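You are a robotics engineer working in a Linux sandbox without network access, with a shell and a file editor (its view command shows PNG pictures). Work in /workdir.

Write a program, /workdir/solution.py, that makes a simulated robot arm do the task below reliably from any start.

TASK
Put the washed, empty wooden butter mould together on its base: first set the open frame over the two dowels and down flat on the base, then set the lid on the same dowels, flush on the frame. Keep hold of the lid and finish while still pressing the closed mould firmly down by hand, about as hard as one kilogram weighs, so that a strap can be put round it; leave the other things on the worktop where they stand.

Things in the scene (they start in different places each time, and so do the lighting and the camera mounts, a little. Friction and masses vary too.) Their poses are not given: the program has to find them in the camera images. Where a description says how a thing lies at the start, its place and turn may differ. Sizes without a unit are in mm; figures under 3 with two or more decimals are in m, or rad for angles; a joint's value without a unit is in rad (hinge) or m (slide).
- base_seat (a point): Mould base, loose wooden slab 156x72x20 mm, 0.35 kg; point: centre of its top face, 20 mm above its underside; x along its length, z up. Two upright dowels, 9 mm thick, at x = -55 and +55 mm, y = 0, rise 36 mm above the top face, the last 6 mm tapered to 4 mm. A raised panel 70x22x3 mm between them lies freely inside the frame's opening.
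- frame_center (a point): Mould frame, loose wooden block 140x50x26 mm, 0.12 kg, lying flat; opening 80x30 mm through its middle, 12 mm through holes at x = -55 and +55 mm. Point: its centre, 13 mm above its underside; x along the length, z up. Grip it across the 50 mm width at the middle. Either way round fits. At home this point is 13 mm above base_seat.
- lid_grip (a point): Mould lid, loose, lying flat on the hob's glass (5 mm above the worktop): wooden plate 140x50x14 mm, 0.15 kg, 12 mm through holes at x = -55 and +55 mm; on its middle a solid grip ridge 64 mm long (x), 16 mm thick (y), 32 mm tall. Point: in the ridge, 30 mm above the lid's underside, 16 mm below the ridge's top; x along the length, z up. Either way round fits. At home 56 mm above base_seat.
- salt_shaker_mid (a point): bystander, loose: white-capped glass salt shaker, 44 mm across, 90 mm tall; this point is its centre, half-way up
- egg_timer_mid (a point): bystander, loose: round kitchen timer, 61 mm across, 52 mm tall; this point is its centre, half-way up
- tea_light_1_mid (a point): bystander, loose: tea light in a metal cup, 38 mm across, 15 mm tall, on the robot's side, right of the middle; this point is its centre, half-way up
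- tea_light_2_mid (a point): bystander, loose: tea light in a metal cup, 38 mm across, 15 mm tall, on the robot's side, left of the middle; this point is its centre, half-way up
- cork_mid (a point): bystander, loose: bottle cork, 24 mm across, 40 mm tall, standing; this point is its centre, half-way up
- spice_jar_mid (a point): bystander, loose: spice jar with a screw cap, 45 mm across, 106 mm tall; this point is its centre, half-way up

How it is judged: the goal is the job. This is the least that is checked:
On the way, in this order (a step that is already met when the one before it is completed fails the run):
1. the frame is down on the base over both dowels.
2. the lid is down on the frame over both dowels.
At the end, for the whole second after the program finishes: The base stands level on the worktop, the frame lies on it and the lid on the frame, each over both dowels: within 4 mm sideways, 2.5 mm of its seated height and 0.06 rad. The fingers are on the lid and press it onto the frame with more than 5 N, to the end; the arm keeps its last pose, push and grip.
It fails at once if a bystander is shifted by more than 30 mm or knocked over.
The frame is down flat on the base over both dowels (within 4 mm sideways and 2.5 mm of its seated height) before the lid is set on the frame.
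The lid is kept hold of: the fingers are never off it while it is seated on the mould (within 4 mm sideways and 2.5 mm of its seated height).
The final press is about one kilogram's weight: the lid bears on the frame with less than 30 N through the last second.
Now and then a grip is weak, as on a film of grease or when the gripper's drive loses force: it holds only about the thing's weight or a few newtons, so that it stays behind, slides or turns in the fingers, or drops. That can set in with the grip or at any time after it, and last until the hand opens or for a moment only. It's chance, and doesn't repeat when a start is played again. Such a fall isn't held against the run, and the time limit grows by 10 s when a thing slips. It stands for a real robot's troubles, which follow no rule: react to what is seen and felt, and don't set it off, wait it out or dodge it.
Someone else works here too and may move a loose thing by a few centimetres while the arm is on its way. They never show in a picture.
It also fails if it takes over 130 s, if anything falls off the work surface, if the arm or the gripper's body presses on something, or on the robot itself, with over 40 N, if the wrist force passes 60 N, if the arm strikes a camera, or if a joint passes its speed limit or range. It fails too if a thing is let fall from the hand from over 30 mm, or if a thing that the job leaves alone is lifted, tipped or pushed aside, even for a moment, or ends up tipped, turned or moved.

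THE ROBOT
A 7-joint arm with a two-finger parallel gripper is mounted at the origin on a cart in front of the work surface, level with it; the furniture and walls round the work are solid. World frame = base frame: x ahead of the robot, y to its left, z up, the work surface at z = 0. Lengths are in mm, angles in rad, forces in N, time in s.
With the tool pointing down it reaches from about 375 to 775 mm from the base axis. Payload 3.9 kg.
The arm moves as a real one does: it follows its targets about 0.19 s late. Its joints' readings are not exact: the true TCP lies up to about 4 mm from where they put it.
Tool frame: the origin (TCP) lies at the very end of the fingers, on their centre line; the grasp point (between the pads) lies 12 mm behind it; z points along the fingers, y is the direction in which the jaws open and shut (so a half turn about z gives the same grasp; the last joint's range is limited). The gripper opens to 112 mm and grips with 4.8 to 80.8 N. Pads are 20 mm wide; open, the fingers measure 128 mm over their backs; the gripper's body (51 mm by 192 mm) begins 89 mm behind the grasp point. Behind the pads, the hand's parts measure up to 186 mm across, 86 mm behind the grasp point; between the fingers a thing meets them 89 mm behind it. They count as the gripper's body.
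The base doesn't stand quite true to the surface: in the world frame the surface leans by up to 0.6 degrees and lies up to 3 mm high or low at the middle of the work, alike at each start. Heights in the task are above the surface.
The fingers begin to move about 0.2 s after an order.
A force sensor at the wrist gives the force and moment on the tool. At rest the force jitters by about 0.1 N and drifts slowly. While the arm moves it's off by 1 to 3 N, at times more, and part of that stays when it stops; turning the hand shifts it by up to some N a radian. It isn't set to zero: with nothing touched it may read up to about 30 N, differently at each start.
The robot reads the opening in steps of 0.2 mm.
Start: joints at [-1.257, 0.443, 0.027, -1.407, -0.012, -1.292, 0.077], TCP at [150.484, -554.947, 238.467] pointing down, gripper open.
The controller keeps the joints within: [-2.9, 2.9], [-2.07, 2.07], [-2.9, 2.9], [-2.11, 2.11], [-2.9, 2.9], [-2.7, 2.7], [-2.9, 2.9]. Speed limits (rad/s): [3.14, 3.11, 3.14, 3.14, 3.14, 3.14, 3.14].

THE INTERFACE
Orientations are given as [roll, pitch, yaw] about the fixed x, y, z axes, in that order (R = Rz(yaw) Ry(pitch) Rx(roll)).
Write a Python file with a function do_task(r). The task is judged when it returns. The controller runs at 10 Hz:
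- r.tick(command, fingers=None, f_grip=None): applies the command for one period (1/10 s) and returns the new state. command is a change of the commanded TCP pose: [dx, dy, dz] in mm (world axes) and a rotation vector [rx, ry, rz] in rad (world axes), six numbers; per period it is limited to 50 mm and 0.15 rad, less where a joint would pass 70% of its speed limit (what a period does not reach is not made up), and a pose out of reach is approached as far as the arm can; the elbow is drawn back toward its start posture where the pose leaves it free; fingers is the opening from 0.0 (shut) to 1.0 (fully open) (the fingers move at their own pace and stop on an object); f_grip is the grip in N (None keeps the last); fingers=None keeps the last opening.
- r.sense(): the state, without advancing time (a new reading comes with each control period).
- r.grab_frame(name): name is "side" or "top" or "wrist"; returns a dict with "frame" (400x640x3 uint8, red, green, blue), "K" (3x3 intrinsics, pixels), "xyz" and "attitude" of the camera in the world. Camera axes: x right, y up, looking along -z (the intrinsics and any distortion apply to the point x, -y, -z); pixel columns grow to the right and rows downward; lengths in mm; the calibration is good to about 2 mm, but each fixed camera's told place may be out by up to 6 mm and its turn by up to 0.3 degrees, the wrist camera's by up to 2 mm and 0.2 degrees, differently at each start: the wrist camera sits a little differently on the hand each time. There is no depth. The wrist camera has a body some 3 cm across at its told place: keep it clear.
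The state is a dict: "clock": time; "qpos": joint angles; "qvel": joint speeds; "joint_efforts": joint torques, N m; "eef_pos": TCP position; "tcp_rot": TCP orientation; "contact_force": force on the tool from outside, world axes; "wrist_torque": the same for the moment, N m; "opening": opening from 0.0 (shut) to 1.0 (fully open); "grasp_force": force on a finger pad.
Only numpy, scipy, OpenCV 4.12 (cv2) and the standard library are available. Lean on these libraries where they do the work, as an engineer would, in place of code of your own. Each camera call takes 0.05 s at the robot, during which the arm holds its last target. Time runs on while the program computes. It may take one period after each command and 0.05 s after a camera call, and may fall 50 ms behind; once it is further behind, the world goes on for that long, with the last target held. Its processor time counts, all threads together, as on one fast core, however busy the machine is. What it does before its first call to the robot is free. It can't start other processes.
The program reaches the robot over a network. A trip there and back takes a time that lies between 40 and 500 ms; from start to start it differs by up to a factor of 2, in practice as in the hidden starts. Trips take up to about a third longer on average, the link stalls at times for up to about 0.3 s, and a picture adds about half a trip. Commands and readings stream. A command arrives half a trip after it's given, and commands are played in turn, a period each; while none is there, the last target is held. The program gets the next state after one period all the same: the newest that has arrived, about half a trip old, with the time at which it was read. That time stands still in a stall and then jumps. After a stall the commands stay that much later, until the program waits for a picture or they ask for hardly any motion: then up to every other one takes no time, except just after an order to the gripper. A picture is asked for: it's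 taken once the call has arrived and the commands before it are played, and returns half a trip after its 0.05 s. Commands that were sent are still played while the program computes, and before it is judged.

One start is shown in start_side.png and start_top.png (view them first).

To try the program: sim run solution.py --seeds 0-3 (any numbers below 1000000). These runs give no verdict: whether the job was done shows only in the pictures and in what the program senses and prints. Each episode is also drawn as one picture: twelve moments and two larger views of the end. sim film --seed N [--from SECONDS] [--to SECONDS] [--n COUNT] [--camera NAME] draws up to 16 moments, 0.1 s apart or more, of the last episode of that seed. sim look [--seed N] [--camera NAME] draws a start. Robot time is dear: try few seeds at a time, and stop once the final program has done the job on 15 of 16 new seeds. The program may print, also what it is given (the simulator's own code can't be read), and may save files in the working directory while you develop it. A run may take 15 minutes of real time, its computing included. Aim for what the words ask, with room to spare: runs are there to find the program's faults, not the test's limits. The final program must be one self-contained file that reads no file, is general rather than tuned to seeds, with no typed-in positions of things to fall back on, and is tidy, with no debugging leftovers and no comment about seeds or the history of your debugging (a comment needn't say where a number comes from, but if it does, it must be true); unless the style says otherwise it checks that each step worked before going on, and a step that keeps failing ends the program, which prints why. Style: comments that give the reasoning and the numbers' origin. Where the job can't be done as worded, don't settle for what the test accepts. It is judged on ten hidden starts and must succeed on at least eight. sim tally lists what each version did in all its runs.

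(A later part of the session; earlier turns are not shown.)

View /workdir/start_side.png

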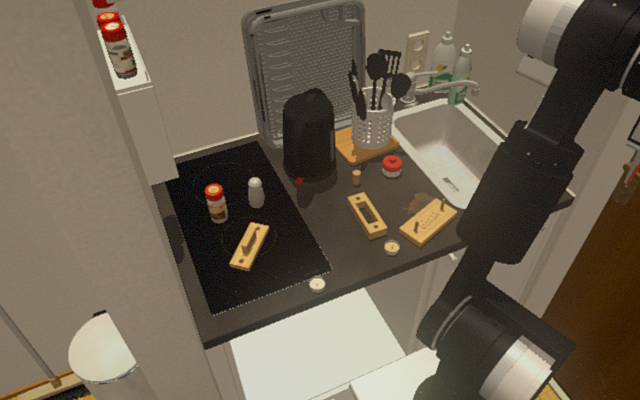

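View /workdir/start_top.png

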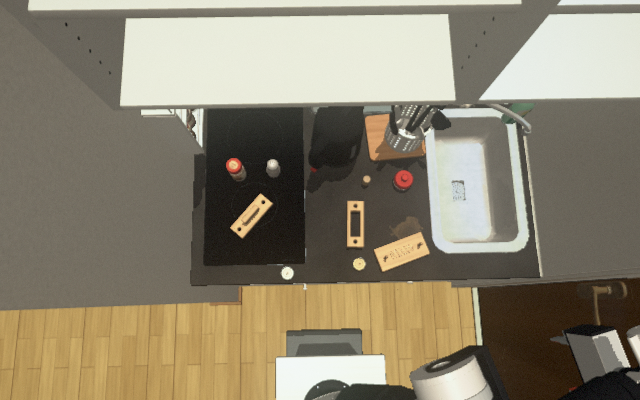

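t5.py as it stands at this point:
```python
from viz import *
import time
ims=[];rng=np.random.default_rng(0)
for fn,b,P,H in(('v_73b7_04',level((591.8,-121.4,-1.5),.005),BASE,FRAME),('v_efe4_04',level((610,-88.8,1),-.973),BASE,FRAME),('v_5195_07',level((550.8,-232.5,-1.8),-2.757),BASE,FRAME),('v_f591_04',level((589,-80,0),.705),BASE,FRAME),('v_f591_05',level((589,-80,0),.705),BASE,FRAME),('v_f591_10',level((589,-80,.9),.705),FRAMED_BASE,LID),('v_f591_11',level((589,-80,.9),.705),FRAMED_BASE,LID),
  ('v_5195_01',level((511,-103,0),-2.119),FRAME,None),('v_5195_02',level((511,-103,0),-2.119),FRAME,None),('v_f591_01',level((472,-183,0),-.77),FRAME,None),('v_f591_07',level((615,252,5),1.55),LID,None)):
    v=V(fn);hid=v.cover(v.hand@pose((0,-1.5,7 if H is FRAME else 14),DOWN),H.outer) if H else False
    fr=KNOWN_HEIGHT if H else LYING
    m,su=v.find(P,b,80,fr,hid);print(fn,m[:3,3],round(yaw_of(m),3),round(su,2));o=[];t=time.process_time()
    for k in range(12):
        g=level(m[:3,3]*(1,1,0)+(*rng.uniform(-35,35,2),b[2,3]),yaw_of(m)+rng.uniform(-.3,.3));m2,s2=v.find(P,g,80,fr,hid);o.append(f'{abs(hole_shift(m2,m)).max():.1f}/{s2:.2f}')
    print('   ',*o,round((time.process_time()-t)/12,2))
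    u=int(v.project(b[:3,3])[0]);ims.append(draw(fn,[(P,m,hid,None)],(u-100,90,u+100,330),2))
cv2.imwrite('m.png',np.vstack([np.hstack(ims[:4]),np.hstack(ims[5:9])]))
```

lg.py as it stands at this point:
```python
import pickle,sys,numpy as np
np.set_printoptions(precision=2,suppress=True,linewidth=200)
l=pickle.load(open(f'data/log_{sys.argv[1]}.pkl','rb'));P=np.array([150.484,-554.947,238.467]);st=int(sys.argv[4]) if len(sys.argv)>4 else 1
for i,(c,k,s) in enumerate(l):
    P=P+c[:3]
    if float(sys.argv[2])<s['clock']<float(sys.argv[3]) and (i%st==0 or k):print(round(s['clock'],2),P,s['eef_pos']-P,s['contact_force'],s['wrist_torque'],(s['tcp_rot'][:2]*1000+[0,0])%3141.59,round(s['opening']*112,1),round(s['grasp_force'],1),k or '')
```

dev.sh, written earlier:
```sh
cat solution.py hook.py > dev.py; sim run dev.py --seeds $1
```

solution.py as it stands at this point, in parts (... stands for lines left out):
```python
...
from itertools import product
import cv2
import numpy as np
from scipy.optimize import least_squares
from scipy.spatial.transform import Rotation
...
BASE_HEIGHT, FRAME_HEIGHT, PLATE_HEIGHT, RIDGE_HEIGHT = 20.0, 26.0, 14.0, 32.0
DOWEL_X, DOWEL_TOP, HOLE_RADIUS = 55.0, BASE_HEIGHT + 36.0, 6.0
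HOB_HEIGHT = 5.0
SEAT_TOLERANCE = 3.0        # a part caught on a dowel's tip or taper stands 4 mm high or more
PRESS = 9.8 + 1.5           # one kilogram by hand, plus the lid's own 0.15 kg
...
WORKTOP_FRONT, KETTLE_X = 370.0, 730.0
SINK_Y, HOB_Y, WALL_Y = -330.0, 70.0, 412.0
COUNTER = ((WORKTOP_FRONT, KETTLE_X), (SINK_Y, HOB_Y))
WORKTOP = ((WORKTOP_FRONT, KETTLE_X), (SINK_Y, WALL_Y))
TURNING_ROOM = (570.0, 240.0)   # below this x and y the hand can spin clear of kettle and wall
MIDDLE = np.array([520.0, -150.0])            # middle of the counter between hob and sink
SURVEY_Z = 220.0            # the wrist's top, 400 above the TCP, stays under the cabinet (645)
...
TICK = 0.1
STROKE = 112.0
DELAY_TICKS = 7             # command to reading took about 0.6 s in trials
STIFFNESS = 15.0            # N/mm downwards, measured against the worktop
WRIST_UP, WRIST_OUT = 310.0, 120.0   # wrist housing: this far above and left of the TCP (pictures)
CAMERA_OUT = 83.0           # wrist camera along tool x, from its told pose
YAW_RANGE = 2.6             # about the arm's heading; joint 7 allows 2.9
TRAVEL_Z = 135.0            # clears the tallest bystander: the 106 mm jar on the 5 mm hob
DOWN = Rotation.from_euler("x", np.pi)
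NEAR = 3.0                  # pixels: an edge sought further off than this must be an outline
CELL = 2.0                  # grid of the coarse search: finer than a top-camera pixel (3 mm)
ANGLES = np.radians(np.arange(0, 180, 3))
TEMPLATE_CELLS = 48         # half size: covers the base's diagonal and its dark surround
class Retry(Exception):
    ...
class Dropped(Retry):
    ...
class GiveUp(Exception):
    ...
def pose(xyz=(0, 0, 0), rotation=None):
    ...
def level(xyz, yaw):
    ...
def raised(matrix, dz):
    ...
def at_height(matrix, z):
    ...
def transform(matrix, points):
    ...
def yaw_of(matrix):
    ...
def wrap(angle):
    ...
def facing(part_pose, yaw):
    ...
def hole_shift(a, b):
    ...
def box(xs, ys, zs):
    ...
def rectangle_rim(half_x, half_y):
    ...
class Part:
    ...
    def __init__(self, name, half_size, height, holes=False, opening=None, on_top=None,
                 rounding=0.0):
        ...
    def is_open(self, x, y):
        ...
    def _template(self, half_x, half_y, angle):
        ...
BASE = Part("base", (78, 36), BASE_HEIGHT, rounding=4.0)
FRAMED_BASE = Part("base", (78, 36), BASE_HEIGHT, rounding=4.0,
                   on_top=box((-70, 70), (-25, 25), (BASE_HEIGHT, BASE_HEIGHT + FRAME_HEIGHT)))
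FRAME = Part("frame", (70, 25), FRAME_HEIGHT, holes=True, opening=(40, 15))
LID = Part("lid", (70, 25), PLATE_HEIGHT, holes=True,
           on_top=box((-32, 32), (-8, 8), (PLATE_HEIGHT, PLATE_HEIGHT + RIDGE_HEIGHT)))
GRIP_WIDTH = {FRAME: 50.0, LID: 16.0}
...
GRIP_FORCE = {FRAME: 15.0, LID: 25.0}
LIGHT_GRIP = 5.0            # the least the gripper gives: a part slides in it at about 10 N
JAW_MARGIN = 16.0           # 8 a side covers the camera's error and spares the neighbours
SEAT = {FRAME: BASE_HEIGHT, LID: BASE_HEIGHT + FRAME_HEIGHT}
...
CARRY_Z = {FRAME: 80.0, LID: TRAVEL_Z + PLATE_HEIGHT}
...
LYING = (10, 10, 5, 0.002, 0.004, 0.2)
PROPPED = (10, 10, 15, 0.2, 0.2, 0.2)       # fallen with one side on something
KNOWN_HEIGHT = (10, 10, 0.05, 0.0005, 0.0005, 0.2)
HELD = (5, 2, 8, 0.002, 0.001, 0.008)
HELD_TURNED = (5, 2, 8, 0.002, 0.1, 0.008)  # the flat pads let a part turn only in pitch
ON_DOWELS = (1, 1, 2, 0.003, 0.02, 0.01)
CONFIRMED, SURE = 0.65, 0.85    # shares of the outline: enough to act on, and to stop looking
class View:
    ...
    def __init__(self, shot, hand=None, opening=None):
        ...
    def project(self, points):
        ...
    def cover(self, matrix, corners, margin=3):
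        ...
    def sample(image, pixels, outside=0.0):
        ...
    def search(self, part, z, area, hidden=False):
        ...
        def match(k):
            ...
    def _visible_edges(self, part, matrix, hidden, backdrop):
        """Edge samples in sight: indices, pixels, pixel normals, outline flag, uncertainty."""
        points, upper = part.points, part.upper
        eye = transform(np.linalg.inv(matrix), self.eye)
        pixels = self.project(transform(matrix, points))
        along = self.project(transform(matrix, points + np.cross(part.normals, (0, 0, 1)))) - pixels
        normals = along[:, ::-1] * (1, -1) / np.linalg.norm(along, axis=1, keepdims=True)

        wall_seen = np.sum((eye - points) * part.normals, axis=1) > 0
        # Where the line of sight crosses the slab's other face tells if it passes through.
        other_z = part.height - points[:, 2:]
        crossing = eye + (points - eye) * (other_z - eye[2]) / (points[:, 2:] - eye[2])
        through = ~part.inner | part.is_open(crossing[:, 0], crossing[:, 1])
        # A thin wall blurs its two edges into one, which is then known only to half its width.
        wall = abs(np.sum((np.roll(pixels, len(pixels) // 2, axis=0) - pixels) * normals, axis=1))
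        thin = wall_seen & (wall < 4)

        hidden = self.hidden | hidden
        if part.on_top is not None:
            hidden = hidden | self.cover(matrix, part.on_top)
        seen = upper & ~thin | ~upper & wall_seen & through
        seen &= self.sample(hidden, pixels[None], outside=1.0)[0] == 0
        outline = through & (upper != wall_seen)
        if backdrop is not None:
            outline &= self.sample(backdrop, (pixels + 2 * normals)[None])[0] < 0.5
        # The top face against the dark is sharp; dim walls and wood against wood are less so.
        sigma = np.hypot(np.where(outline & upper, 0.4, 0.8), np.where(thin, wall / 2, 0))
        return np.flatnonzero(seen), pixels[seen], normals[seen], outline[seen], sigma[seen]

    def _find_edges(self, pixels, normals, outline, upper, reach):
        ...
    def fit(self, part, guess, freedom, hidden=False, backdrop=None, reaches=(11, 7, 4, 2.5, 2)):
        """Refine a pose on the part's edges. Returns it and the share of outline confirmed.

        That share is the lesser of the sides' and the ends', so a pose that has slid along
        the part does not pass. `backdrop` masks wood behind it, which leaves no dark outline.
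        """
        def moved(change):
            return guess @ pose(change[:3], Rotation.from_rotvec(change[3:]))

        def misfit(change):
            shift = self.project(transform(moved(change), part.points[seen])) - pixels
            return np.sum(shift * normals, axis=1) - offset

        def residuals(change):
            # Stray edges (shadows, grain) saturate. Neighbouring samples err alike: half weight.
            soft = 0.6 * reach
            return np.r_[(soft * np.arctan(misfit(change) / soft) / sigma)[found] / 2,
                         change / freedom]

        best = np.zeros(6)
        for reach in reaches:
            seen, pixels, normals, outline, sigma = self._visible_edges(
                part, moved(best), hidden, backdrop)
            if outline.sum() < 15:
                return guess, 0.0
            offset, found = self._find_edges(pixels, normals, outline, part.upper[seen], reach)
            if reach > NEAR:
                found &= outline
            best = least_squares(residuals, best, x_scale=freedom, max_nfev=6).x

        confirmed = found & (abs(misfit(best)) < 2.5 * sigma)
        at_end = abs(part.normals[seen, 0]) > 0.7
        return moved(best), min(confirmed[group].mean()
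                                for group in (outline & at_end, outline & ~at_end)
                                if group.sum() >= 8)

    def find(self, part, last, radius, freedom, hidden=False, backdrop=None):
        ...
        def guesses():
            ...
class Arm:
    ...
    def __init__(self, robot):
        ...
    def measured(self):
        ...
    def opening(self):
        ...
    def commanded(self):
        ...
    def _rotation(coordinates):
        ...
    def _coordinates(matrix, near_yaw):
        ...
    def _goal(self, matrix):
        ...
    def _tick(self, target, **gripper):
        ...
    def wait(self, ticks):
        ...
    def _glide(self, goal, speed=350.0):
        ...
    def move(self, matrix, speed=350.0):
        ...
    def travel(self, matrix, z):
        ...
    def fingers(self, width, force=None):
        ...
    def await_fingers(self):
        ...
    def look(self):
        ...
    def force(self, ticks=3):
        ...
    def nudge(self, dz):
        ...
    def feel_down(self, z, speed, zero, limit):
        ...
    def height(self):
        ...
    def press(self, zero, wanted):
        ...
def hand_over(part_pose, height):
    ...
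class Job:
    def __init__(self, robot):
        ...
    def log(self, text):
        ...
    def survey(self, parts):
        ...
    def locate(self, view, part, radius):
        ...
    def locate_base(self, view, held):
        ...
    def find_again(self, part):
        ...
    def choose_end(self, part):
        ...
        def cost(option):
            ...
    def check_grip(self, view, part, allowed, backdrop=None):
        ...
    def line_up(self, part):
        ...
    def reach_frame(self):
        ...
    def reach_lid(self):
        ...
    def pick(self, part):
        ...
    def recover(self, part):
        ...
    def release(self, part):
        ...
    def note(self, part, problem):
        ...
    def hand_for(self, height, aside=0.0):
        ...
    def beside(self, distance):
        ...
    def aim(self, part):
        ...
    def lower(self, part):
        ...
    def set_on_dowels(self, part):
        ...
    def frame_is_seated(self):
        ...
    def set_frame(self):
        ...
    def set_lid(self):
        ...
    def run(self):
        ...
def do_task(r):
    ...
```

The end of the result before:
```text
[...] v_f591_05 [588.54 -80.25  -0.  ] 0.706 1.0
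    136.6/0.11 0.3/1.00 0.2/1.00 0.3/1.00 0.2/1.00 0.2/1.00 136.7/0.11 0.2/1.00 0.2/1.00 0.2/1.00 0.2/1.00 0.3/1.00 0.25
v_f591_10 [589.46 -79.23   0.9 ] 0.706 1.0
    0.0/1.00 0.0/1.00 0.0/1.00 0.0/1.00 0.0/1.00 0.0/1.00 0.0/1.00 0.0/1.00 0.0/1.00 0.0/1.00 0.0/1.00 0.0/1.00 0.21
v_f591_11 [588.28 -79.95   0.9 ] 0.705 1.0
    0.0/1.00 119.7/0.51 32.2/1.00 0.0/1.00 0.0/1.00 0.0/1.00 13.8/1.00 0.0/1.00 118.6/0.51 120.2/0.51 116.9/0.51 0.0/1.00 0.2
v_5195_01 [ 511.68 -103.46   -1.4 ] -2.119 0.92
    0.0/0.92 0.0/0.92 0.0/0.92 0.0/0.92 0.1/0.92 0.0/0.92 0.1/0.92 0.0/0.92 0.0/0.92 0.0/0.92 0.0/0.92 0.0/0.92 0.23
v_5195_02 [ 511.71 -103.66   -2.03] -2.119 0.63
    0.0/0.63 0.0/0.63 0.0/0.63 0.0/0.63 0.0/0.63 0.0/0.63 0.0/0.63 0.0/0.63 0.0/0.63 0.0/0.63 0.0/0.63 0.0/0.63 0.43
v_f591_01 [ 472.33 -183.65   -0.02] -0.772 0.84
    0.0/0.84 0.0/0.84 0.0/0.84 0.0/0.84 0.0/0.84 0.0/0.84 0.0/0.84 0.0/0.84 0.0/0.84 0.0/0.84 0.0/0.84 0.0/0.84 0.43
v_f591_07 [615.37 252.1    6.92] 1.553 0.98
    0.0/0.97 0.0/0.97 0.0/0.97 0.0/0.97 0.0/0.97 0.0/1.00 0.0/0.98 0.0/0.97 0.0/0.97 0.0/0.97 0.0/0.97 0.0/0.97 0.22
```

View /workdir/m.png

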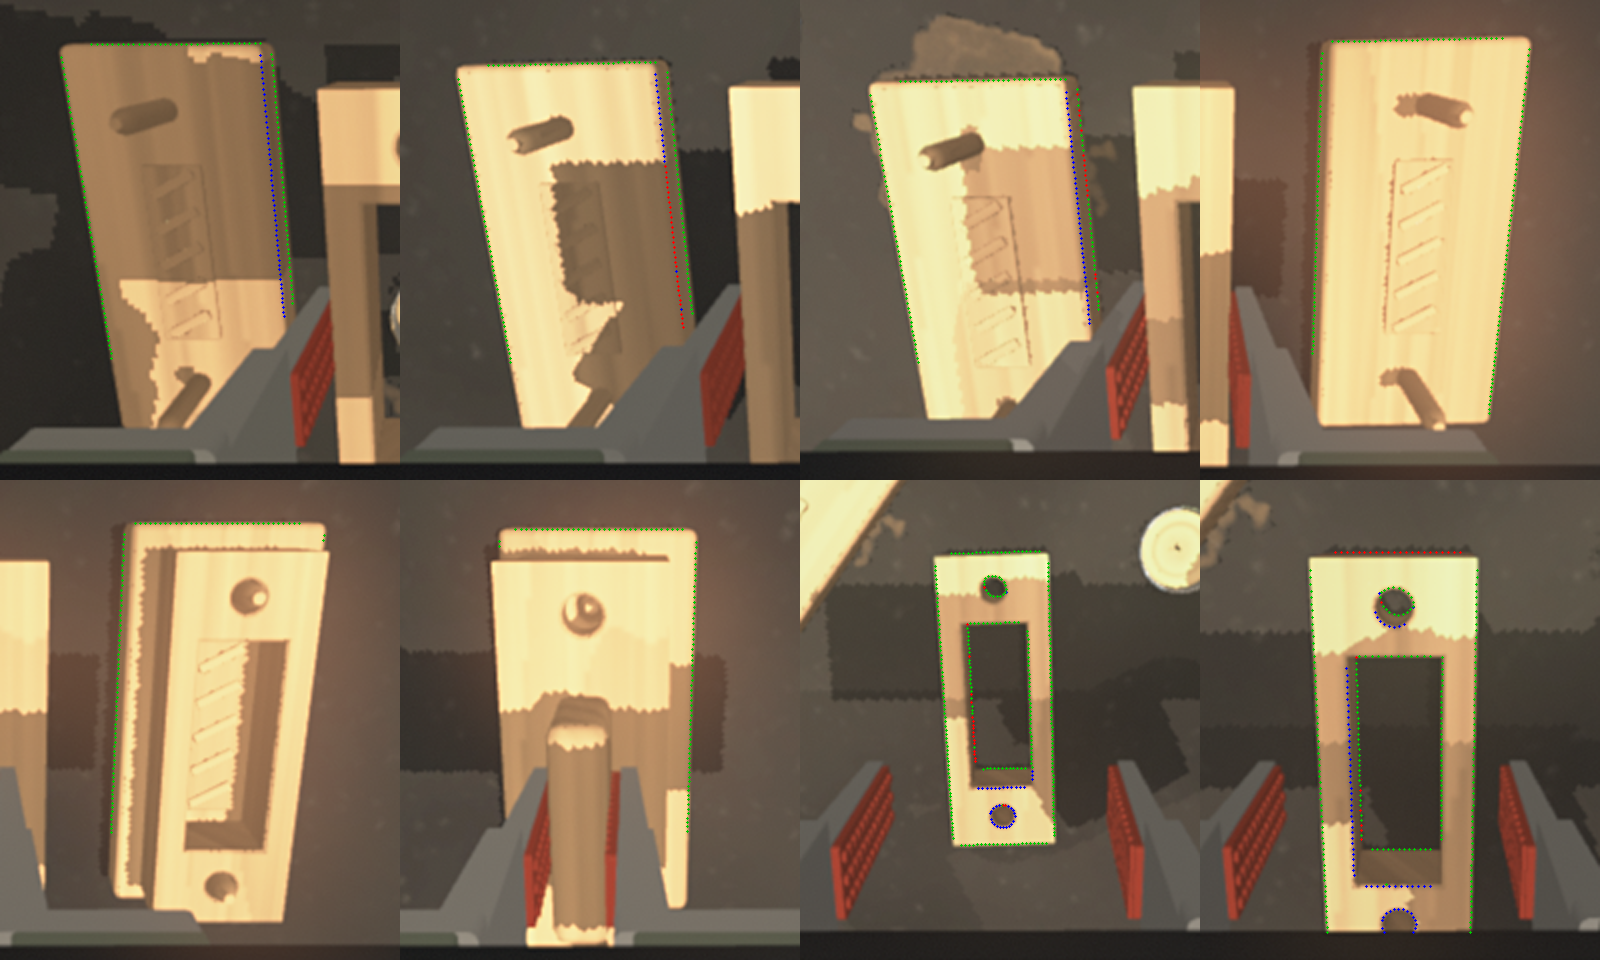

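```bash
cd /workdir; python3 - <<'E'
s=open('solution.py').read()
def rep(a,b):
    global s
    assert s.count(a)==1,a
    s=s.replace(a,b)
rep("seen = upper & ~thin | ~upper & wall_seen & through","seen = upper | wall_seen & through")
rep('''        confirmed = found & (abs(misfit(best)) < 2.5 * sigma)
''','''        # A wall may be as dark as the counter or as bright as the top: either of its edges will do.
        rim = seen % (len(part.points) // 2)
        confirmed = np.isin(rim, rim[found & (abs(misfit(best)) < 2.5 * sigma)])
''')
open('solution.py','w').write(s)
E
python3 t5.py; rm data/v_*; bash dev.sh 10,3,4
```

```text
v_73b7_04 [ 592.03 -121.38   -1.49] 0.007 1.0
    0.0/1.00 0.0/1.00 0.0/1.00 0.0/1.00 0.0/1.00 0.0/1.00 0.0/1.00 0.0/1.00 0.0/1.00 0.0/1.00 0.0/1.00 0.0/1.00 0.23
v_efe4_04 [610.2  -89.01   1.01] -0.972 1.0
    0.0/1.00 0.0/1.00 0.0/1.00 0.0/1.00 0.0/1.00 0.0/1.00 0.0/1.00 0.0/1.00 0.0/1.00 0.0/1.00 0.0/1.00 0.0/1.00 0.24
v_5195_07 [ 567.57 -225.46   -1.8 ] -2.812 1.0
    0.0/1.00 0.0/1.00 0.0/1.00 0.0/1.00 0.0/1.00 0.0/1.00 0.0/1.00 0.0/1.00 0.0/1.00 0.0/1.00 0.0/1.00 0.0/1.00 0.23
v_f591_04 [590.   -79.83   0.  ] 0.704 1.0
    0.0/1.00 0.0/1.00 0.0/1.00 0.0/1.00 0.0/1.00 0.0/1.00 0.0/1.00 0.0/1.00 0.0/1.00 0.0/1.00 0.0/1.00 0.0/1.00 0.2
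v_f591_05 [588.7  -80.14  -0.  ] 0.706 1.0
    136.6/0.11 0.2/1.00 0.0/1.00 0.1/1.00 0.0/1.00 0.1/1.00 105.4/0.03 0.1/1.00 0.1/1.00 0.1/1.00 0.0/1.00 136.6/0.11 0.27
v_f591_10 [589.75 -79.28   0.9 ] 0.707 1.0
    0.0/1.00 0.0/1.00 0.0/1.00 0.0/1.00 0.0/1.00 0.0/1.00 0.0/1.00 0.0/1.00 0.0/1.00 0.0/1.00 0.0/1.00 0.0/1.00 0.21
v_f591_11 [588.49 -79.78   0.9 ] 0.705 1.0
    0.0/1.00 119.8/0.51 32.2/1.00 0.0/1.00 0.0/1.00 0.0/1.00 13.8/1.00 0.0/1.00 118.7/0.51 109.9/0.51 126.3/0.51 0.0/1.00 0.2
v_5195_01 [ 511.64 -103.52   -1.29] -2.119 1.0
    0.0/1.00 0.0/1.00 0.0/1.00 0.0/1.00 0.0/1.00 0.0/1.00 0.1/1.00 0.0/1.00 0.0/1.00 0.0/1.00 0.0/1.00 0.0/1.00 0.23
v_5195_02 [ 511.74 -103.65   -2.14] -2.119 1.0
    0.0/1.00 0.0/1.00 0.0/1.00 0.0/1.00 0.0/1.00 0.0/1.00 0.0/1.00 0.0/1.00 0.0/1.00 0.0/1.00 0.0/1.00 0.0/1.00 0.23
v_f591_01 [ 472.37 -183.68    0.07] -0.772 0.98
    0.0/1.00 0.0/1.00 0.0/1.00 0.0/0.99 0.0/1.00 0.0/1.00 0.0/1.00 0.0/1.00 0.0/1.00 0.0/1.00 0.0/1.00 0.0/1.00 0.24
v_f591_07 [615.41 252.35   7.3 ] 1.553 1.0
    0.0/1.00 0.0/0.98 0.0/0.98 0.0/0.98 0.0/1.00 0.0/1.00 0.0/0.98 0.0/0.98 0.0/0.98 0.0/0.98 0.0/0.98 0.0/0.98 0.23
seed 10: ran (72.93 s, 0.08 s of it while the program computed)
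  peaks (forces smoothed over 0.04 s; joint_speed as a share of its limit): {'wrist_N': 11.43, 'joint_speed': 0.42}
  printed:
    ID 73b7
          ly frame [443.5 -64.   -1.4] -1.405  0.98
          ly frame [443.5 -64.1  -1.6] -1.406  1.0
          held frame [-0.1 -2.1  7.2] -0.0 -0.0 1.0
          kh base [ 592.  -121.3   -1.6] 0.007  1.0
          held frame [-0.2 -2.1  7.6] 0.0 -0.002 0.97
          kh base [ 593.3 -122.4   -1.6] 0.004  1.0
          contact 0.9 t 26.6
          kh base [ 592.1 -121.8   -0.7] 0.007  1.0
          dow frame [ 592.  -122.4   19.2] 0.007  1.0
      30.3 s  the frame is in place
          ly lid [513.7 328.3   5.8] 0.264  1.0
          ly lid [513.5 328.5   4.4] 0.264  1.0
          held lid [-1.6 -1.7 17.9] 0.05 -0.002 1.0
          kh base [ 592.  -121.8   -0.7] 0.007  1.0
          turn lid [-1.8 -2.  19.6] 0.041 -0.001 0.99
          held lid [-1.9 -1.9 19.3] 0.05 -0.001 1.0
          kh base [ 593.  -122.2   -0.7] 0.005  1.0
          contact 0.32 t 59.2
      71.2 s  the lid bears on the frame with 9.6 N, -0.2 mm off its expected height
      71.2 s  the lid is in place
seed 3: ran (70.58 s, 0.13 s of it while the program computed)
  peaks (forces smoothed over 0.04 s; joint_speed as a share of its limit): {'wrist_N': 15.28, 'joint_speed': 0.46}; upsets: ['mould_frame was moved 25 mm at 3.2 s']
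  printed:
    ID efe4
          ly frame [ 491.1 -256.3   -3. ] -2.603  0.12
          ly frame [ 470.3 -224.6    1.2] -2.474  1.0
          ly frame [ 470.5 -224.5    0.7] -2.476  1.0
          held frame [ 0.1 -1.1  7. ] -0.001 0.0 1.0
          kh base [610.3 -88.9   0.7] -0.972  1.0
          held frame [-0.  -1.1  7.3] -0.0 -0.0 1.0
          kh base [609.8 -90.6   0.7] -0.972  1.0
          contact 0.83 t 26.9
          kh base [609.6 -89.2   1.6] -0.966  1.0
          dow frame [609.3 -90.3  22.3] -0.969  1.0
      30.8 s  the frame is in place
          ly lid [572.7 261.6   7.6] 0.445  0.92
          ly lid [572.2 261.4   6.3] 0.441  0.91
          turn lid [-0.1 -1.1 13.9] -0.047 0.001 1.0
          held lid [-0.8 -1.1 12.5] 0.0 -0.001 0.98
          kh base [609.7 -89.1   1.6] -0.969  1.0
          held lid [-0.5 -1.2 13.7] 0.0 -0.001 1.0
          kh base [609.9 -90.2   1.6] -0.972  1.0
          contact -0.02 t 60.1
      68.8 s  the lid bears on the frame with 12.2 N, -0.1 mm off its expected height
      68.8 s  the lid is in place
seed 4: ran (64.54 s, 0.21 s of it while the program computed)
  peaks (forces smoothed over 0.04 s; joint_speed as a share of its limit): {'wrist_N': 13.06, 'joint_speed': 0.54}
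  printed:
    ID 5195
          ly frame [ 511.7 -103.5   -1.3] -2.119  1.0
          ly frame [ 511.7 -103.7   -2.2] -2.119  1.0
          held frame [ 0.9 -0.8 12.7] -0.001 -0.002 0.97
          kh base [ 551.6 -231.1   -2.2] -2.813  0.15
          kh base [ 551.2 -231.2   -2.2] -2.813  0.12
          kh base [ 567.6 -225.6   -2.2] -2.812  1.0
          held frame [ 0.9 -0.8 12.6] -0.001 -0.002 0.96
          kh base [ 565.9 -225.6   -2.2] -2.811  1.0
          contact 0.46 t 25.8
          kh base [ 567.4 -225.6   -1.7] -2.81  1.0
          dow frame [ 567.7 -225.    18.8] -2.813  1.0
      29.6 s  the frame is in place
          ly lid [604.7 151.6   5.9] -0.767  0.97
          ly lid [604.7 151.6   4.6] -0.768  1.0
          held lid [-0.2 -0.8 15. ] -0.0 -0.003 1.0
          kh base [ 565.8 -224.1   -1.7] 0.333  1.0
          held lid [-0.1 -0.9 16.3] -0.0 -0.002 1.0
          kh base [ 564.3 -223.5   -1.7] 0.329  1.0
          contact 0.45 t 57.5
      62.8 s  the lid bears on the frame with 14.1 N, +0.3 mm off its expected height
      62.8 s  the lid is in place
seed 3 drawn, picture: /workdir/pics/film_19_3.png
seed 4 drawn, picture: /workdir/pics/film_19_4.png
seed 10 drawn, picture: /workdir/pics/film_19_10.png
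3 run
```

View /workdir/pics/film_19_10.png

```bash
cd /workdir; python3 lg.py 73b7 57 73 4; python3 lg.py efe4 59 70 4; python3 lg.py 5195 56.5 66 3;  python3 lg.py 73b7 37 46 3
```

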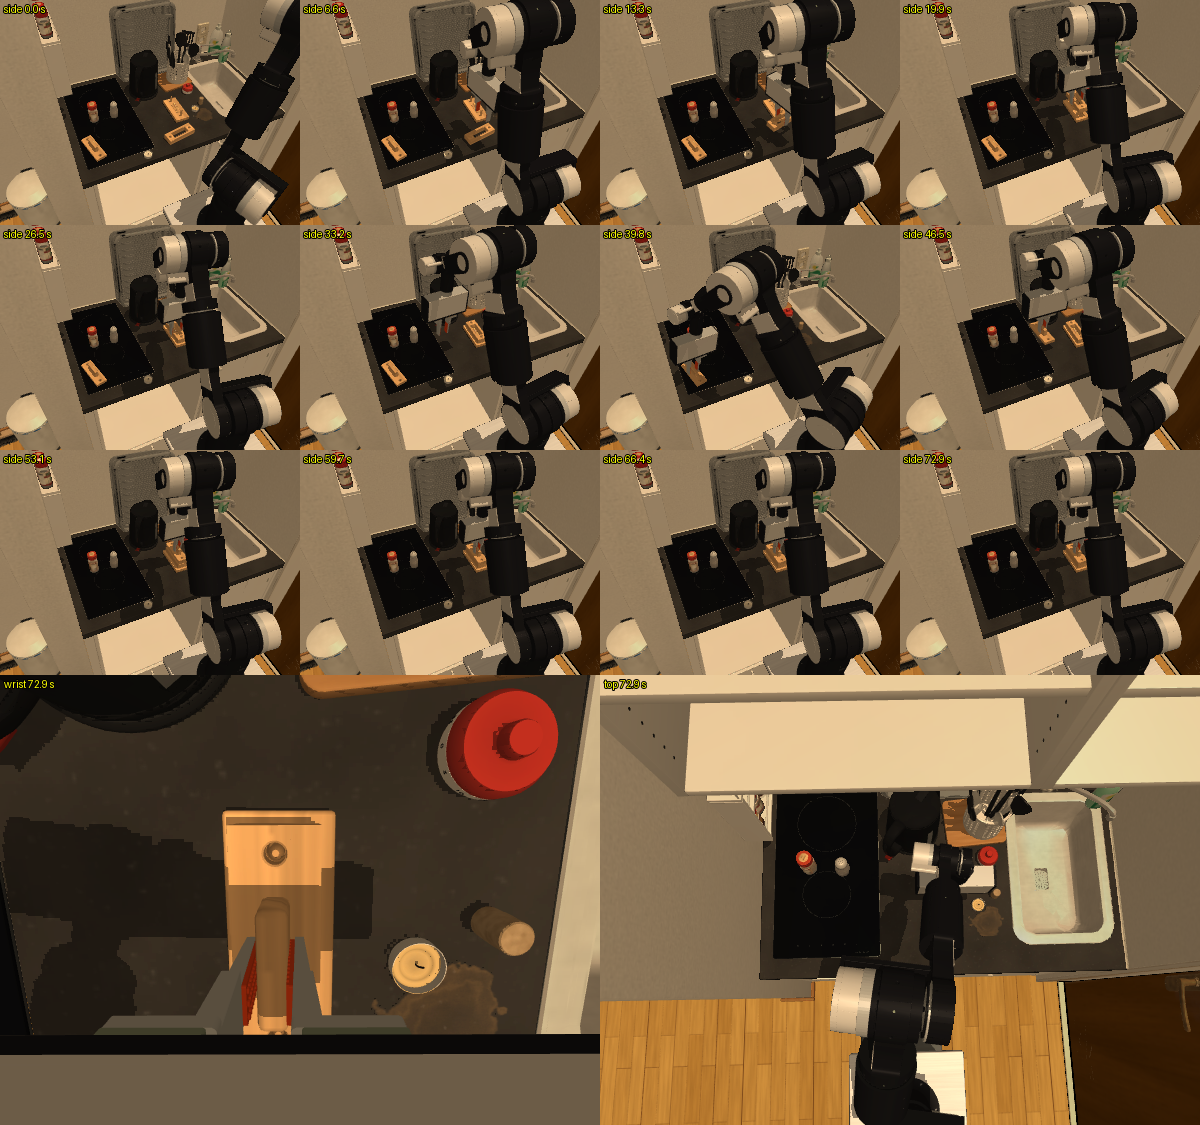

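```text
57.26 [ 593.97 -124.12   66.01] [-0.02  0.02  0.63] [ 2.66 10.59  5.61] [-0.39  0.3  -0.2 ] [   0.07 3092.04] 15.9 24.6 
57.66 [ 593.97 -124.12   65.61] [ 0.   -0.02  0.64] [ 2.7  10.67  5.81] [-0.37  0.29 -0.19] [   0.02 3092.  ] 15.9 24.6 
58.06 [ 593.97 -124.12   65.21] [-0.   -0.01  0.65] [ 2.77 10.69  5.45] [-0.37  0.28 -0.18] [   0.03 3091.97] 15.9 24.6 
58.46 [ 593.97 -124.12   64.81] [-0.02 -0.01  0.63] [ 2.75 10.52  5.66] [-0.37  0.29 -0.19] [   0.03 3092.05] 15.9 24.6 
58.85 [ 593.97 -124.12   64.41] [0.13 0.04 0.79] [ 2.85 10.86  6.44] [-0.32  0.3  -0.21] [   0.04 3091.71] 15.9 24.6 
59.26 [ 593.97 -124.12   64.13] [ 0.17 -0.1   0.72] [ 2.99 10.99  8.53] [-0.22  0.31 -0.21] [3141.44 3091.55] 15.9 24.7 
59.65 [ 593.97 -124.12   63.94] [ 0.17 -0.26  0.58] [ 2.96 10.31 11.8 ] [-0.35  0.38 -0.16] [3141.36 3091.46] 15.9 24.9 
60.06 [ 593.97 -124.12   64.07] [ 0.2  -0.29  0.46] [ 2.49 10.27 13.55] [-0.23  0.44 -0.12] [3141.34 3091.25] 15.9 24.9 
60.46 [ 593.97 -124.12   64.07] [ 0.18 -0.29  0.4 ] [ 1.12 10.47 14.23] [-0.25  0.7  -0.18] [3140.97 3091.39] 15.9 24.9 
60.86 [ 593.97 -124.12   64.09] [ 0.2  -0.31  0.4 ] [ 1.35 10.51 14.17] [-0.24  0.7  -0.17] [3140.93 3091.35] 15.9 24.9 
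61.26 [ 593.97 -124.12   64.03] [ 0.17 -0.35  0.44] [ 1.22 10.43 14.18] [-0.23  0.7  -0.17] [3140.93 3091.4 ] 15.9 24.9 
61.65 [ 593.97 -124.12   63.99] [ 0.19 -0.32  0.5 ] [ 1.31 10.48 14.06] [-0.22  0.7  -0.16] [3140.93 3091.35] 15.9 24.9 
62.06 [ 593.97 -124.12   63.98] [ 0.18 -0.3   0.49] [ 1.27 10.41 14.23] [-0.23  0.7  -0.17] [3140.96 3091.41] 15.9 24.9 
62.46 [ 593.97 -124.12   63.92] [ 0.2  -0.32  0.57] [ 1.11 10.39 14.27] [-0.24  0.71 -0.17] [3140.9  3091.37] 15.9 24.9 
62.86 [ 593.97 -124.12   63.92] [ 0.18 -0.33  0.57] [ 1.3  10.45 14.03] [-0.23  0.7  -0.16] [3140.95 3091.39] 15.9 24.9 
63.26 [ 593.97 -124.12   63.89] [ 0.18 -0.32  0.58] [ 1.23 10.38 14.09] [-0.23  0.69 -0.15] [3140.94 3091.41] 15.9 24.9 
63.66 [ 593.97 -124.12   63.87] [ 0.18 -0.31  0.6 ] [ 1.25 10.42 14.13] [-0.24  0.7  -0.17] [3140.96 3091.38] 15.9 24.9 
64.06 [ 593.97 -124.12   63.88] [ 0.18 -0.3   0.59] [ 1.31 10.54 14.29] [-0.23  0.7  -0.15] [3140.95 3091.38] 15.9 24.9 
64.46 [ 593.97 -124.12   63.88] [ 0.19 -0.3   0.6 ] [ 1.39 10.37 14.32] [-0.23  0.7  -0.15] [3140.95 3091.38] 15.9 24.9 
64.86 [ 593.97 -124.12   63.9 ] [ 0.19 -0.32  0.6 ] [ 1.21 10.33 14.16] [-0.24  0.7  -0.15] [3140.95 3091.38] 15.9 24.9 
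65.26 [ 593.97 -124.12   63.89] [ 0.16 -0.35  0.6 ] [ 1.29 10.33 13.98] [-0.24  0.69 -0.15] [3140.95 3091.39] 15.9 24.9 
65.66 [ 593.97 -124.12   63.89] [ 0.19 -0.31  0.58] [ 0.06 10.14 14.99] [-0.28  0.9  -0.18] [3140.66 3091.52] 15.9 24.9 
66.06 [ 593.97 -124.12   63.99] [ 0.25 -0.26  0.48] [ 0.71  9.96 15.07] [-0.35  0.8  -0.2 ] [3140.52 3091.5 ] 15.9 24.9 
66.46 [ 593.97 -124.12   63.99] [ 0.28 -0.25  0.48] [ 0.75  9.88 15.18] [-0.35  0.8  -0.2 ] [3140.52 3091.45] 15.9 24.9 
66.86 [ 593.97 -124.12   64.  ] [ 0.28 -0.24  0.47] [ 0.75  9.89 15.1 ] [-0.35  0.8  -0.2 ] [3140.53 3091.47] 15.9 24.9 
67.26 [ 593.97 -124.12   63.96] [ 0.27 -0.26  0.51] [ 0.68  9.86 14.98] [-0.36  0.81 -0.2 ] [3140.53 3091.46] 15.9 24.9 
67.66 [ 593.97 -124.12   64.  ] [ 0.27 -0.26  0.48] [ 0.55 10.02 15.22] [-0.35  0.81 -0.19] [3140.51 3091.45] 15.9 24.9 
68.06 [ 593.97 -124.12   64.01] [ 0.29 -0.23  0.47] [ 0.72  9.82 15.15] [-0.35  0.81 -0.19] [3140.53 3091.44] 15.9 24.9 
68.46 [ 593.97 -124.12   64.01] [ 0.28 -0.28  0.48] [ 0.59  9.89 15.21] [-0.35  0.81 -0.21] [3140.5  3091.44] 15.9 24.9 
68.86 [ 593.97 -124.12   63.98] [ 0.27 -0.26  0.51] [ 0.69 10.09 15.17] [-0.35  0.8  -0.19] [3140.5  3091.46] 15.9 24.9 
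69.26 [ 593.97 -124.12   63.96] [ 0.26 -0.24  0.5 ] [ 0.78  9.93 15.09] [-0.34  0.8  -0.21] [3140.54 3091.5 ] 15.9 24.9 
69.66 [ 593.97 -124.12   64.01] [ 0.28 -0.23  0.49] [ 0.83  9.87 15.03] [-0.35  0.8  -0.2 ] [3140.54 3091.44] 15.9 24.9 
70.06 [ 593.97 -124.12   63.99] [ 0.25 -0.24  0.48] [ 0.84  9.93 15.2 ] [-0.36  0.8  -0.2 ] [3140.52 3091.51] 15.9 24.9 
70.46 [ 593.97 -124.12   63.97] [ 0.27 -0.24  0.51] [ 0.7   9.85 15.21] [-0.36  0.8  -0.19] [3140.54 3091.45] 15.9 24.9 
70.86 [ 593.97 -124.12   63.98] [ 0.26 -0.26  0.51] [ 0.74 10.05 15.31] [-0.35  0.81 -0.2 ] [3140.49 3091.46] 15.9 24.9 
59.06 [609.58 -91.48  61.34] [0.   0.01 0.69] [ 3.    0.14 -1.5 ] [-0.01 -0.04  0.02] [   1.   3141.58] 15.9 25.2 
59.46 [609.58 -91.48  60.94] [-0.    0.01  0.71] [ 2.84 -0.11 -1.71] [-0.   -0.04  0.01] [1.02 0.01] 15.9 25.2 
59.85 [609.58 -91.48  60.54] [0.02 0.   0.77] [ 2.8  -0.11 -0.7 ] [ 0.05 -0.    0.02] [   1.07 3141.56] 15.9 25.1 
60.26 [609.58 -91.48  60.4 ] [ 0.1  -0.06  0.79] [1.92 0.41 3.5 ] [0.19 0.16 0.04] [   1.16 3141.34] 15.9 25.1 
60.66 [609.58 -91.48  60.83] [ 0.21 -0.07  0.32] [1.11 0.62 7.44] [0.31 0.3  0.04] [   1.37 3141.13] 15.9 25.0 
61.06 [609.58 -91.48  60.97] [ 0.28 -0.09  0.17] [0.92 0.53 8.65] [0.35 0.34 0.04] [   1.42 3141.05] 15.9 25.0 
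61.46 [609.58 -91.48  60.97] [ 0.32 -0.09  0.17] [0.72 0.74 9.6 ] [0.37 0.37 0.05] [   1.43 3141.07] 15.9 25.0 
61.86 [609.58 -91.48  60.97] [ 0.34 -0.12  0.16] [ 0.65  0.9  10.44] [0.39 0.4  0.05] [   1.39 3141.06] 15.9 25.0 
62.26 [609.58 -91.48  60.97] [ 0.39 -0.14  0.17] [ 0.5   0.95 11.05] [0.42 0.42 0.05] [   1.4  3140.97] 15.9 25.0 
62.66 [609.58 -91.48  60.97] [ 0.41 -0.14  0.13] [ 0.23  0.8  11.7 ] [0.42 0.45 0.04] [   1.37 3141.01] 15.9 25.0 
63.06 [609.58 -91.48  60.97] [ 0.45 -0.14  0.15] [-0.16  1.02 12.54] [0.46 0.52 0.05] [   1.4  3140.97] 15.9 25.0 
63.46 [609.58 -91.48  60.97] [ 0.46 -0.16  0.14] [ 0.17  0.92 12.53] [0.44 0.44 0.05] [   1.39 3140.97] 15.9 25.0 
63.86 [609.58 -91.48  60.97] [ 0.48 -0.14  0.13] [-0.42  0.95 13.36] [0.43 0.52 0.05] [   1.48 3141.06] 15.9 25.0 
64.26 [609.58 -91.48  60.97] [ 0.47 -0.18  0.13] [-0.62  0.94 13.9 ] [0.44 0.59 0.06] [   1.48 3141.13] 15.9 25.0 
64.66 [609.58 -91.48  60.97] [ 0.48 -0.13  0.13] [-0.71  0.95 14.51] [0.43 0.66 0.07] [   1.56 3141.19] 15.9 25.0 
65.05 [609.58 -91.48  60.97] [ 0.5  -0.19  0.1 ] [ 0.16  1.28 13.55] [0.55 0.44 0.05] [   1.44 3141.05] 15.9 25.0 
65.45 [609.58 -91.48  61.31] [ 0.57 -0.16 -0.2 ] [-0.16  1.11 13.78] [0.47 0.52 0.04] [   1.46 3140.91] 15.9 25.0 
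65.86 [609.58 -91.48  65.76] [ 0.55 -0.16 -4.66] [-0.23  0.95 14.1 ] [0.48 0.51 0.03] [   1.45 3140.93] 15.9 25.0 
66.26 [609.58 -91.48  66.1 ] [ 0.52 -0.16 -5.02] [-0.37  1.11 13.94] [0.48 0.5  0.04] [   1.37 3140.94] 15.9 25.0 
66.66 [609.58 -91.48  66.1 ] [ 0.46 -0.19 -4.99] [ 4.74 -0.63  9.95] [ 0.14 -0.59  0.03] [   1.18 3141.07] 15.9 25.0 
67.06 [609.58 -91.48  63.48] [ 0.45 -0.18 -2.37] [ 5.11 -0.29  9.84] [ 0.14 -0.68  0.02] [   1.11 3141.11] 15.9 25.0 
67.46 [609.58 -91.48  62.53] [ 0.44 -0.18 -1.42] [ 4.78 -1.31 10.38] [ 0.01 -0.58 -0.03] [   0.57 3140.81] 15.9 25.0 
67.86 [609.58 -91.48  62.53] [ 0.45 -0.16 -1.42] [ 4.77 -1.29 10.33] [ 0.01 -0.57 -0.03] [   0.62 3140.84] 15.9 25.0 
68.26 [609.58 -91.48  62.53] [ 0.45 -0.16 -1.39] [ 4.6  -1.1  10.42] [ 0.01 -0.56 -0.04] [   0.63 3140.82] 15.9 25.0 
68.66 [609.58 -91.48  62.53] [ 0.47 -0.14 -1.41] [ 4.64 -1.15 10.34] [ 0.03 -0.57 -0.03] [   0.63 3140.82] 15.9 25.0 
56.6 [ 564.63 -224.11   60.92] [-0.01  0.02  0.63] [-5.77 -1.04 -4.21] [ 0.01  0.15 -0.05] [3141.15    0.79] 15.9 25.5 
56.9 [ 564.63 -224.11   60.62] [ 0.07 -0.01  0.65] [-5.91 -1.09 -3.99] [-0.01  0.16 -0.05] [3141.05    0.7 ] 15.9 25.5 
57.2 [ 564.63 -224.11   60.32] [ 0.15 -0.06  0.81] [-6.15 -0.93 -2.76] [ 0.02  0.14 -0.05] [3140.88    0.53] 15.9 25.7 
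57.5 [ 564.63 -224.11   60.02] [ 0.22 -0.12  0.99] [-6.53 -0.7  -0.13] [ 0.06  0.15 -0.04] [3140.7     0.39] 15.9 25.9 
57.8 [ 564.63 -224.11   60.41] [ 0.22 -0.14  0.55] [-7.44  0.05  3.95] [ 0.14  0.32 -0.05] [3140.63    0.4 ] 15.9 26.0 
58.1 [ 564.63 -224.11   60.65] [ 0.21 -0.13  0.28] [-7.93  0.38  5.23] [ 0.19  0.37 -0.05] [3140.6     0.43] 15.9 26.0 
58.4 [ 564.63 -224.11   60.61] [ 0.2  -0.12  0.32] [-7.32  0.14  4.5 ] [ 0.13  0.29 -0.04] [3140.62    0.42] 15.9 25.9 
58.7 [ 564.63 -224.11   60.5 ] [ 0.19 -0.14  0.45] [-7.04 -0.19  3.79] [ 0.09  0.21 -0.06] [3140.58    0.39] 15.9 25.9 
59.0 [ 564.63 -224.11   60.43] [ 0.22 -0.14  0.55] [-6.59 -0.32  3.31] [ 0.05  0.13 -0.04] [3140.52    0.29] 15.9 25.9 
59.3 [ 564.63 -224.11   60.36] [ 0.2  -0.1   0.59] [-6.25 -0.46  2.72] [ 0.02  0.07 -0.04] [3140.59    0.35] 15.9 25.9 
59.6 [ 564.63 -224.11   60.29] [ 0.23 -0.1   0.68] [-6.73 -0.13  2.96] [ 0.07  0.19 -0.04] [3140.51    0.23] 15.9 25.8 
59.9 [ 564.63 -224.11   60.25] [ 0.19 -0.12  0.7 ] [-6.53 -0.41  2.52] [ 0.03  0.13 -0.05] [3140.54    0.28] 15.9 25.8 
60.2 [ 564.63 -224.11   60.24] [ 0.21 -0.13  0.72] [-7.38  0.11  3.03] [ 0.15  0.27 -0.05] [3140.48    0.19] 15.9 25.8 
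60.5 [ 564.63 -224.11   60.22] [ 0.22 -0.14  0.75] [-7.27  0.2   3.04] [ 0.14  0.29 -0.05] [3140.46    0.17] 15.9 25.9 
60.8 [ 564.63 -224.11   60.2 ] [ 0.21 -0.15  0.76] [-7.29  0.12  2.93] [ 0.15  0.29 -0.06] [3140.48    0.17] 15.9 25.9 
61.1 [ 564.63 -224.11   60.19] [ 0.21 -0.14  0.77] [-7.32  0.02  3.08] [ 0.14  0.29 -0.05] [3140.47    0.2 ] 15.9 25.9 
61.4 [ 564.63 -224.11   60.17] [ 0.21 -0.15  0.77] [-8.42  1.35  9.98] [ 0.37  0.51 -0.07] [3140.51    0.27] 15.9 26.1 
61.69 [ 564.63 -224.11   60.66] [ 0.18 -0.13  0.22] [-8.32  1.43 10.3 ] [ 0.39  0.5  -0.06] [3140.6     0.36] 15.9 26.1 
62.0 [ 564.63 -224.11   60.66] [ 0.22 -0.13  0.27] [-8.39  1.46 10.17] [ 0.38  0.52 -0.07] [3140.57    0.24] 15.9 26.1 
62.3 [ 564.63 -224.11   60.66] [ 0.22 -0.14  0.27] [-8.27  1.61 10.31] [ 0.37  0.52 -0.06] [3140.54    0.23] 15.9 26.1 
62.6 [ 564.63 -224.11   60.66] [ 0.22 -0.13  0.27] [-8.34  1.52 10.3 ] [ 0.37  0.51 -0.07] [3140.53    0.26] 15.9 26.1 
37.24 [513.68 328.77  58.43] [ 0.34 -0.95  5.42] [ 2.64 10.75  6.94] [-0.58  0.15 -0.08] [ 179.95 3094.09] 32.0 0.0 
37.55 [513.58 330.47  38.35] [ 0.79 -4.37 25.02] [ 2.98 10.74  6.96] [-0.6   0.14 -0.09] [ 179.41 3094.78] 32.0 0.0 
37.85 [513.52 331.44  26.97] [ 0.44 -2.98 32.55] [ 2.83 10.46  7.08] [-0.58  0.16 -0.08] [ 180.14 3093.67] 32.0 0.0 
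38.15 [513.52 331.44  26.97] [ 0.44 -0.97 14.63] [2.32 9.96 7.66] [-0.58  0.15 -0.08] [ 180.96 3093.56] 32.0 0.0 
38.45 [513.52 331.44  26.97] [-0.13 -0.15  1.26] [ 2.65 10.45  6.7 ] [-0.58  0.14 -0.08] [ 181.13 3094.52] 32.0 0.0 
38.75 [513.52 331.44  26.57] [-0.08 -0.09  0.55] [ 2.55 10.66  6.37] [-0.57  0.14 -0.08] [ 181.23 3093.82] 32.0 0.0 
39.05 [513.52 331.44  25.97] [-0.51 -0.32  0.68] [ 2.86 10.78  6.46] [-0.57  0.15 -0.08] [ 181.   3094.58] 32.0 0.0 
39.35 [513.52 331.44  25.37] [-0.96 -0.56  0.69] [ 2.56 10.92  6.63] [-0.58  0.14 -0.09] [ 180.75 3095.52] 32.0 0.0 
39.65 [513.52 331.44  24.77] [-1.33 -0.75  0.6 ] [ 2.52 11.01  6.28] [-0.58  0.15 -0.1 ] [ 180.53 3096.51] 32.0 0.0 
39.95 [513.52 331.44  24.17] [-0.18 -0.12  1.19] [ 2.64 10.97  6.39] [-0.58  0.15 -0.09] [ 181.17 3094.16] 32.0 0.0 
40.25 [513.52 331.44  23.57] [-0.04 -0.03  1.26] [ 2.72 10.85  6.59] [-0.58  0.15 -0.08] [ 181.27 3093.95] 32.0 0.0 
40.55 [513.52 331.44  22.97] [-0.    0.    1.29] [ 2.99 10.73  6.58] [-0.57  0.14 -0.08] [ 181.28 3093.86] 32.0 0.0 
40.84 [513.52 331.44  22.37] [ 0.03 -0.03  1.33] [ 2.61 10.95  7.17] [-0.58  0.16 -0.08] [ 181.27 3093.82] 32.0 0.2 
41.15 [513.52 331.44  23.47] [ 0.04  0.   -0.08] [ 1.41 10.13 11.67] [-0.62  0.42 -0.07] [ 181.3  3093.76] 32.0 2.5 
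41.25 [513.52 331.44  23.47] [ 0.07  0.02 -0.13] [ 0.93  9.78 13.69] [-0.64  0.53 -0.06] [ 181.34 3093.75] 32.0 3.4 {'fingers': 0.0, 'f_grip': 15.0}
41.45 [513.52 331.44  23.47] [ 0.04  0.04 -0.22] [ 0.19  9.52 16.2 ] [-0.66  0.69 -0.03] [ 181.38 3093.85] 32.0 4.8 
41.75 [513.52 331.44  23.47] [ 0.18  0.09 -0.16] [ 0.53  9.66 14.3 ] [-0.66  0.63 -0.04] [ 181.39 3093.52] 32.0 3.9 
42.05 [513.52 331.44  23.47] [ 0.63 -0.16  0.01] [ 1.51  9.2  13.08] [-0.82  0.35 -0.05] [ 181.14 3092.82] 19.2 14.6 
42.35 [513.52 331.44  30.97] [ 0.61 -0.21 -7.46] [ 1.89  8.92 12.08] [-0.88  0.29 -0.06] [ 180.97 3092.65] 19.2 14.5 
42.65 [513.52 331.44  38.47] [  0.65  -0.22 -14.87] [ 2.43  9.03 11.31] [-0.88  0.22 -0.08] [ 181.04 3092.47] 19.2 14.4 {'fingers': 0.0, 'f_grip': 25.0}
42.95 [513.52 331.44  38.47] [ -0.43  -0.2  -13.4 ] [ 2.75 10.54  7.64] [-0.75 -0.01 -0.1 ] [ 180.42 3097.11] 18.0 14.1 
43.98 [513.52 331.44  51.39] [  0.03  -0.06 -12.94] [ 2.94 10.49  5.  ] [-0.61  0.13 -0.08] [ 181.14 3093.81] 15.9 24.6 
44.28 [513.52 331.44 103.32] [  0.06  -0.06 -64.84] [ 2.66 10.68  5.2 ] [-0.62  0.14 -0.07] [ 181.12 3093.74] 15.9 24.6 
44.58 [513.52 331.44 145.65] [ -0.44  -0.12 -96.43] [ 3.08 11.02  4.77] [-0.65  0.14 -0.08] [ 181.43 3095.6 ] 15.9 24.6 
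44.88 [514.79 322.79 148.98] [ -1.83  10.43 -53.48] [ 4.13 10.38  5.55] [-0.63  0.14 -0.08] [ 186.29 3094.85] 15.9 24.6 
45.18 [521.24 278.86 148.98] [-7.72 54.13 -8.73] [ 1.89 10.76  5.87] [-0.62  0.14 -0.09] [ 185.45 3092.07] 15.9 24.6 
45.48 [532.28 203.66 148.98] [-18.48 124.81   0.38] [ 2.6  10.91  5.79] [-0.57  0.21 -0.06] [ 180.93 3092.57] 15.9 24.6 
45.78 [546.37 107.73 148.98] [-25.43 178.67   0.42] [ 1.89 12.68  5.32] [-0.59  0.17 -0.09] [ 165.27 3095.73] 15.9 24.6
```

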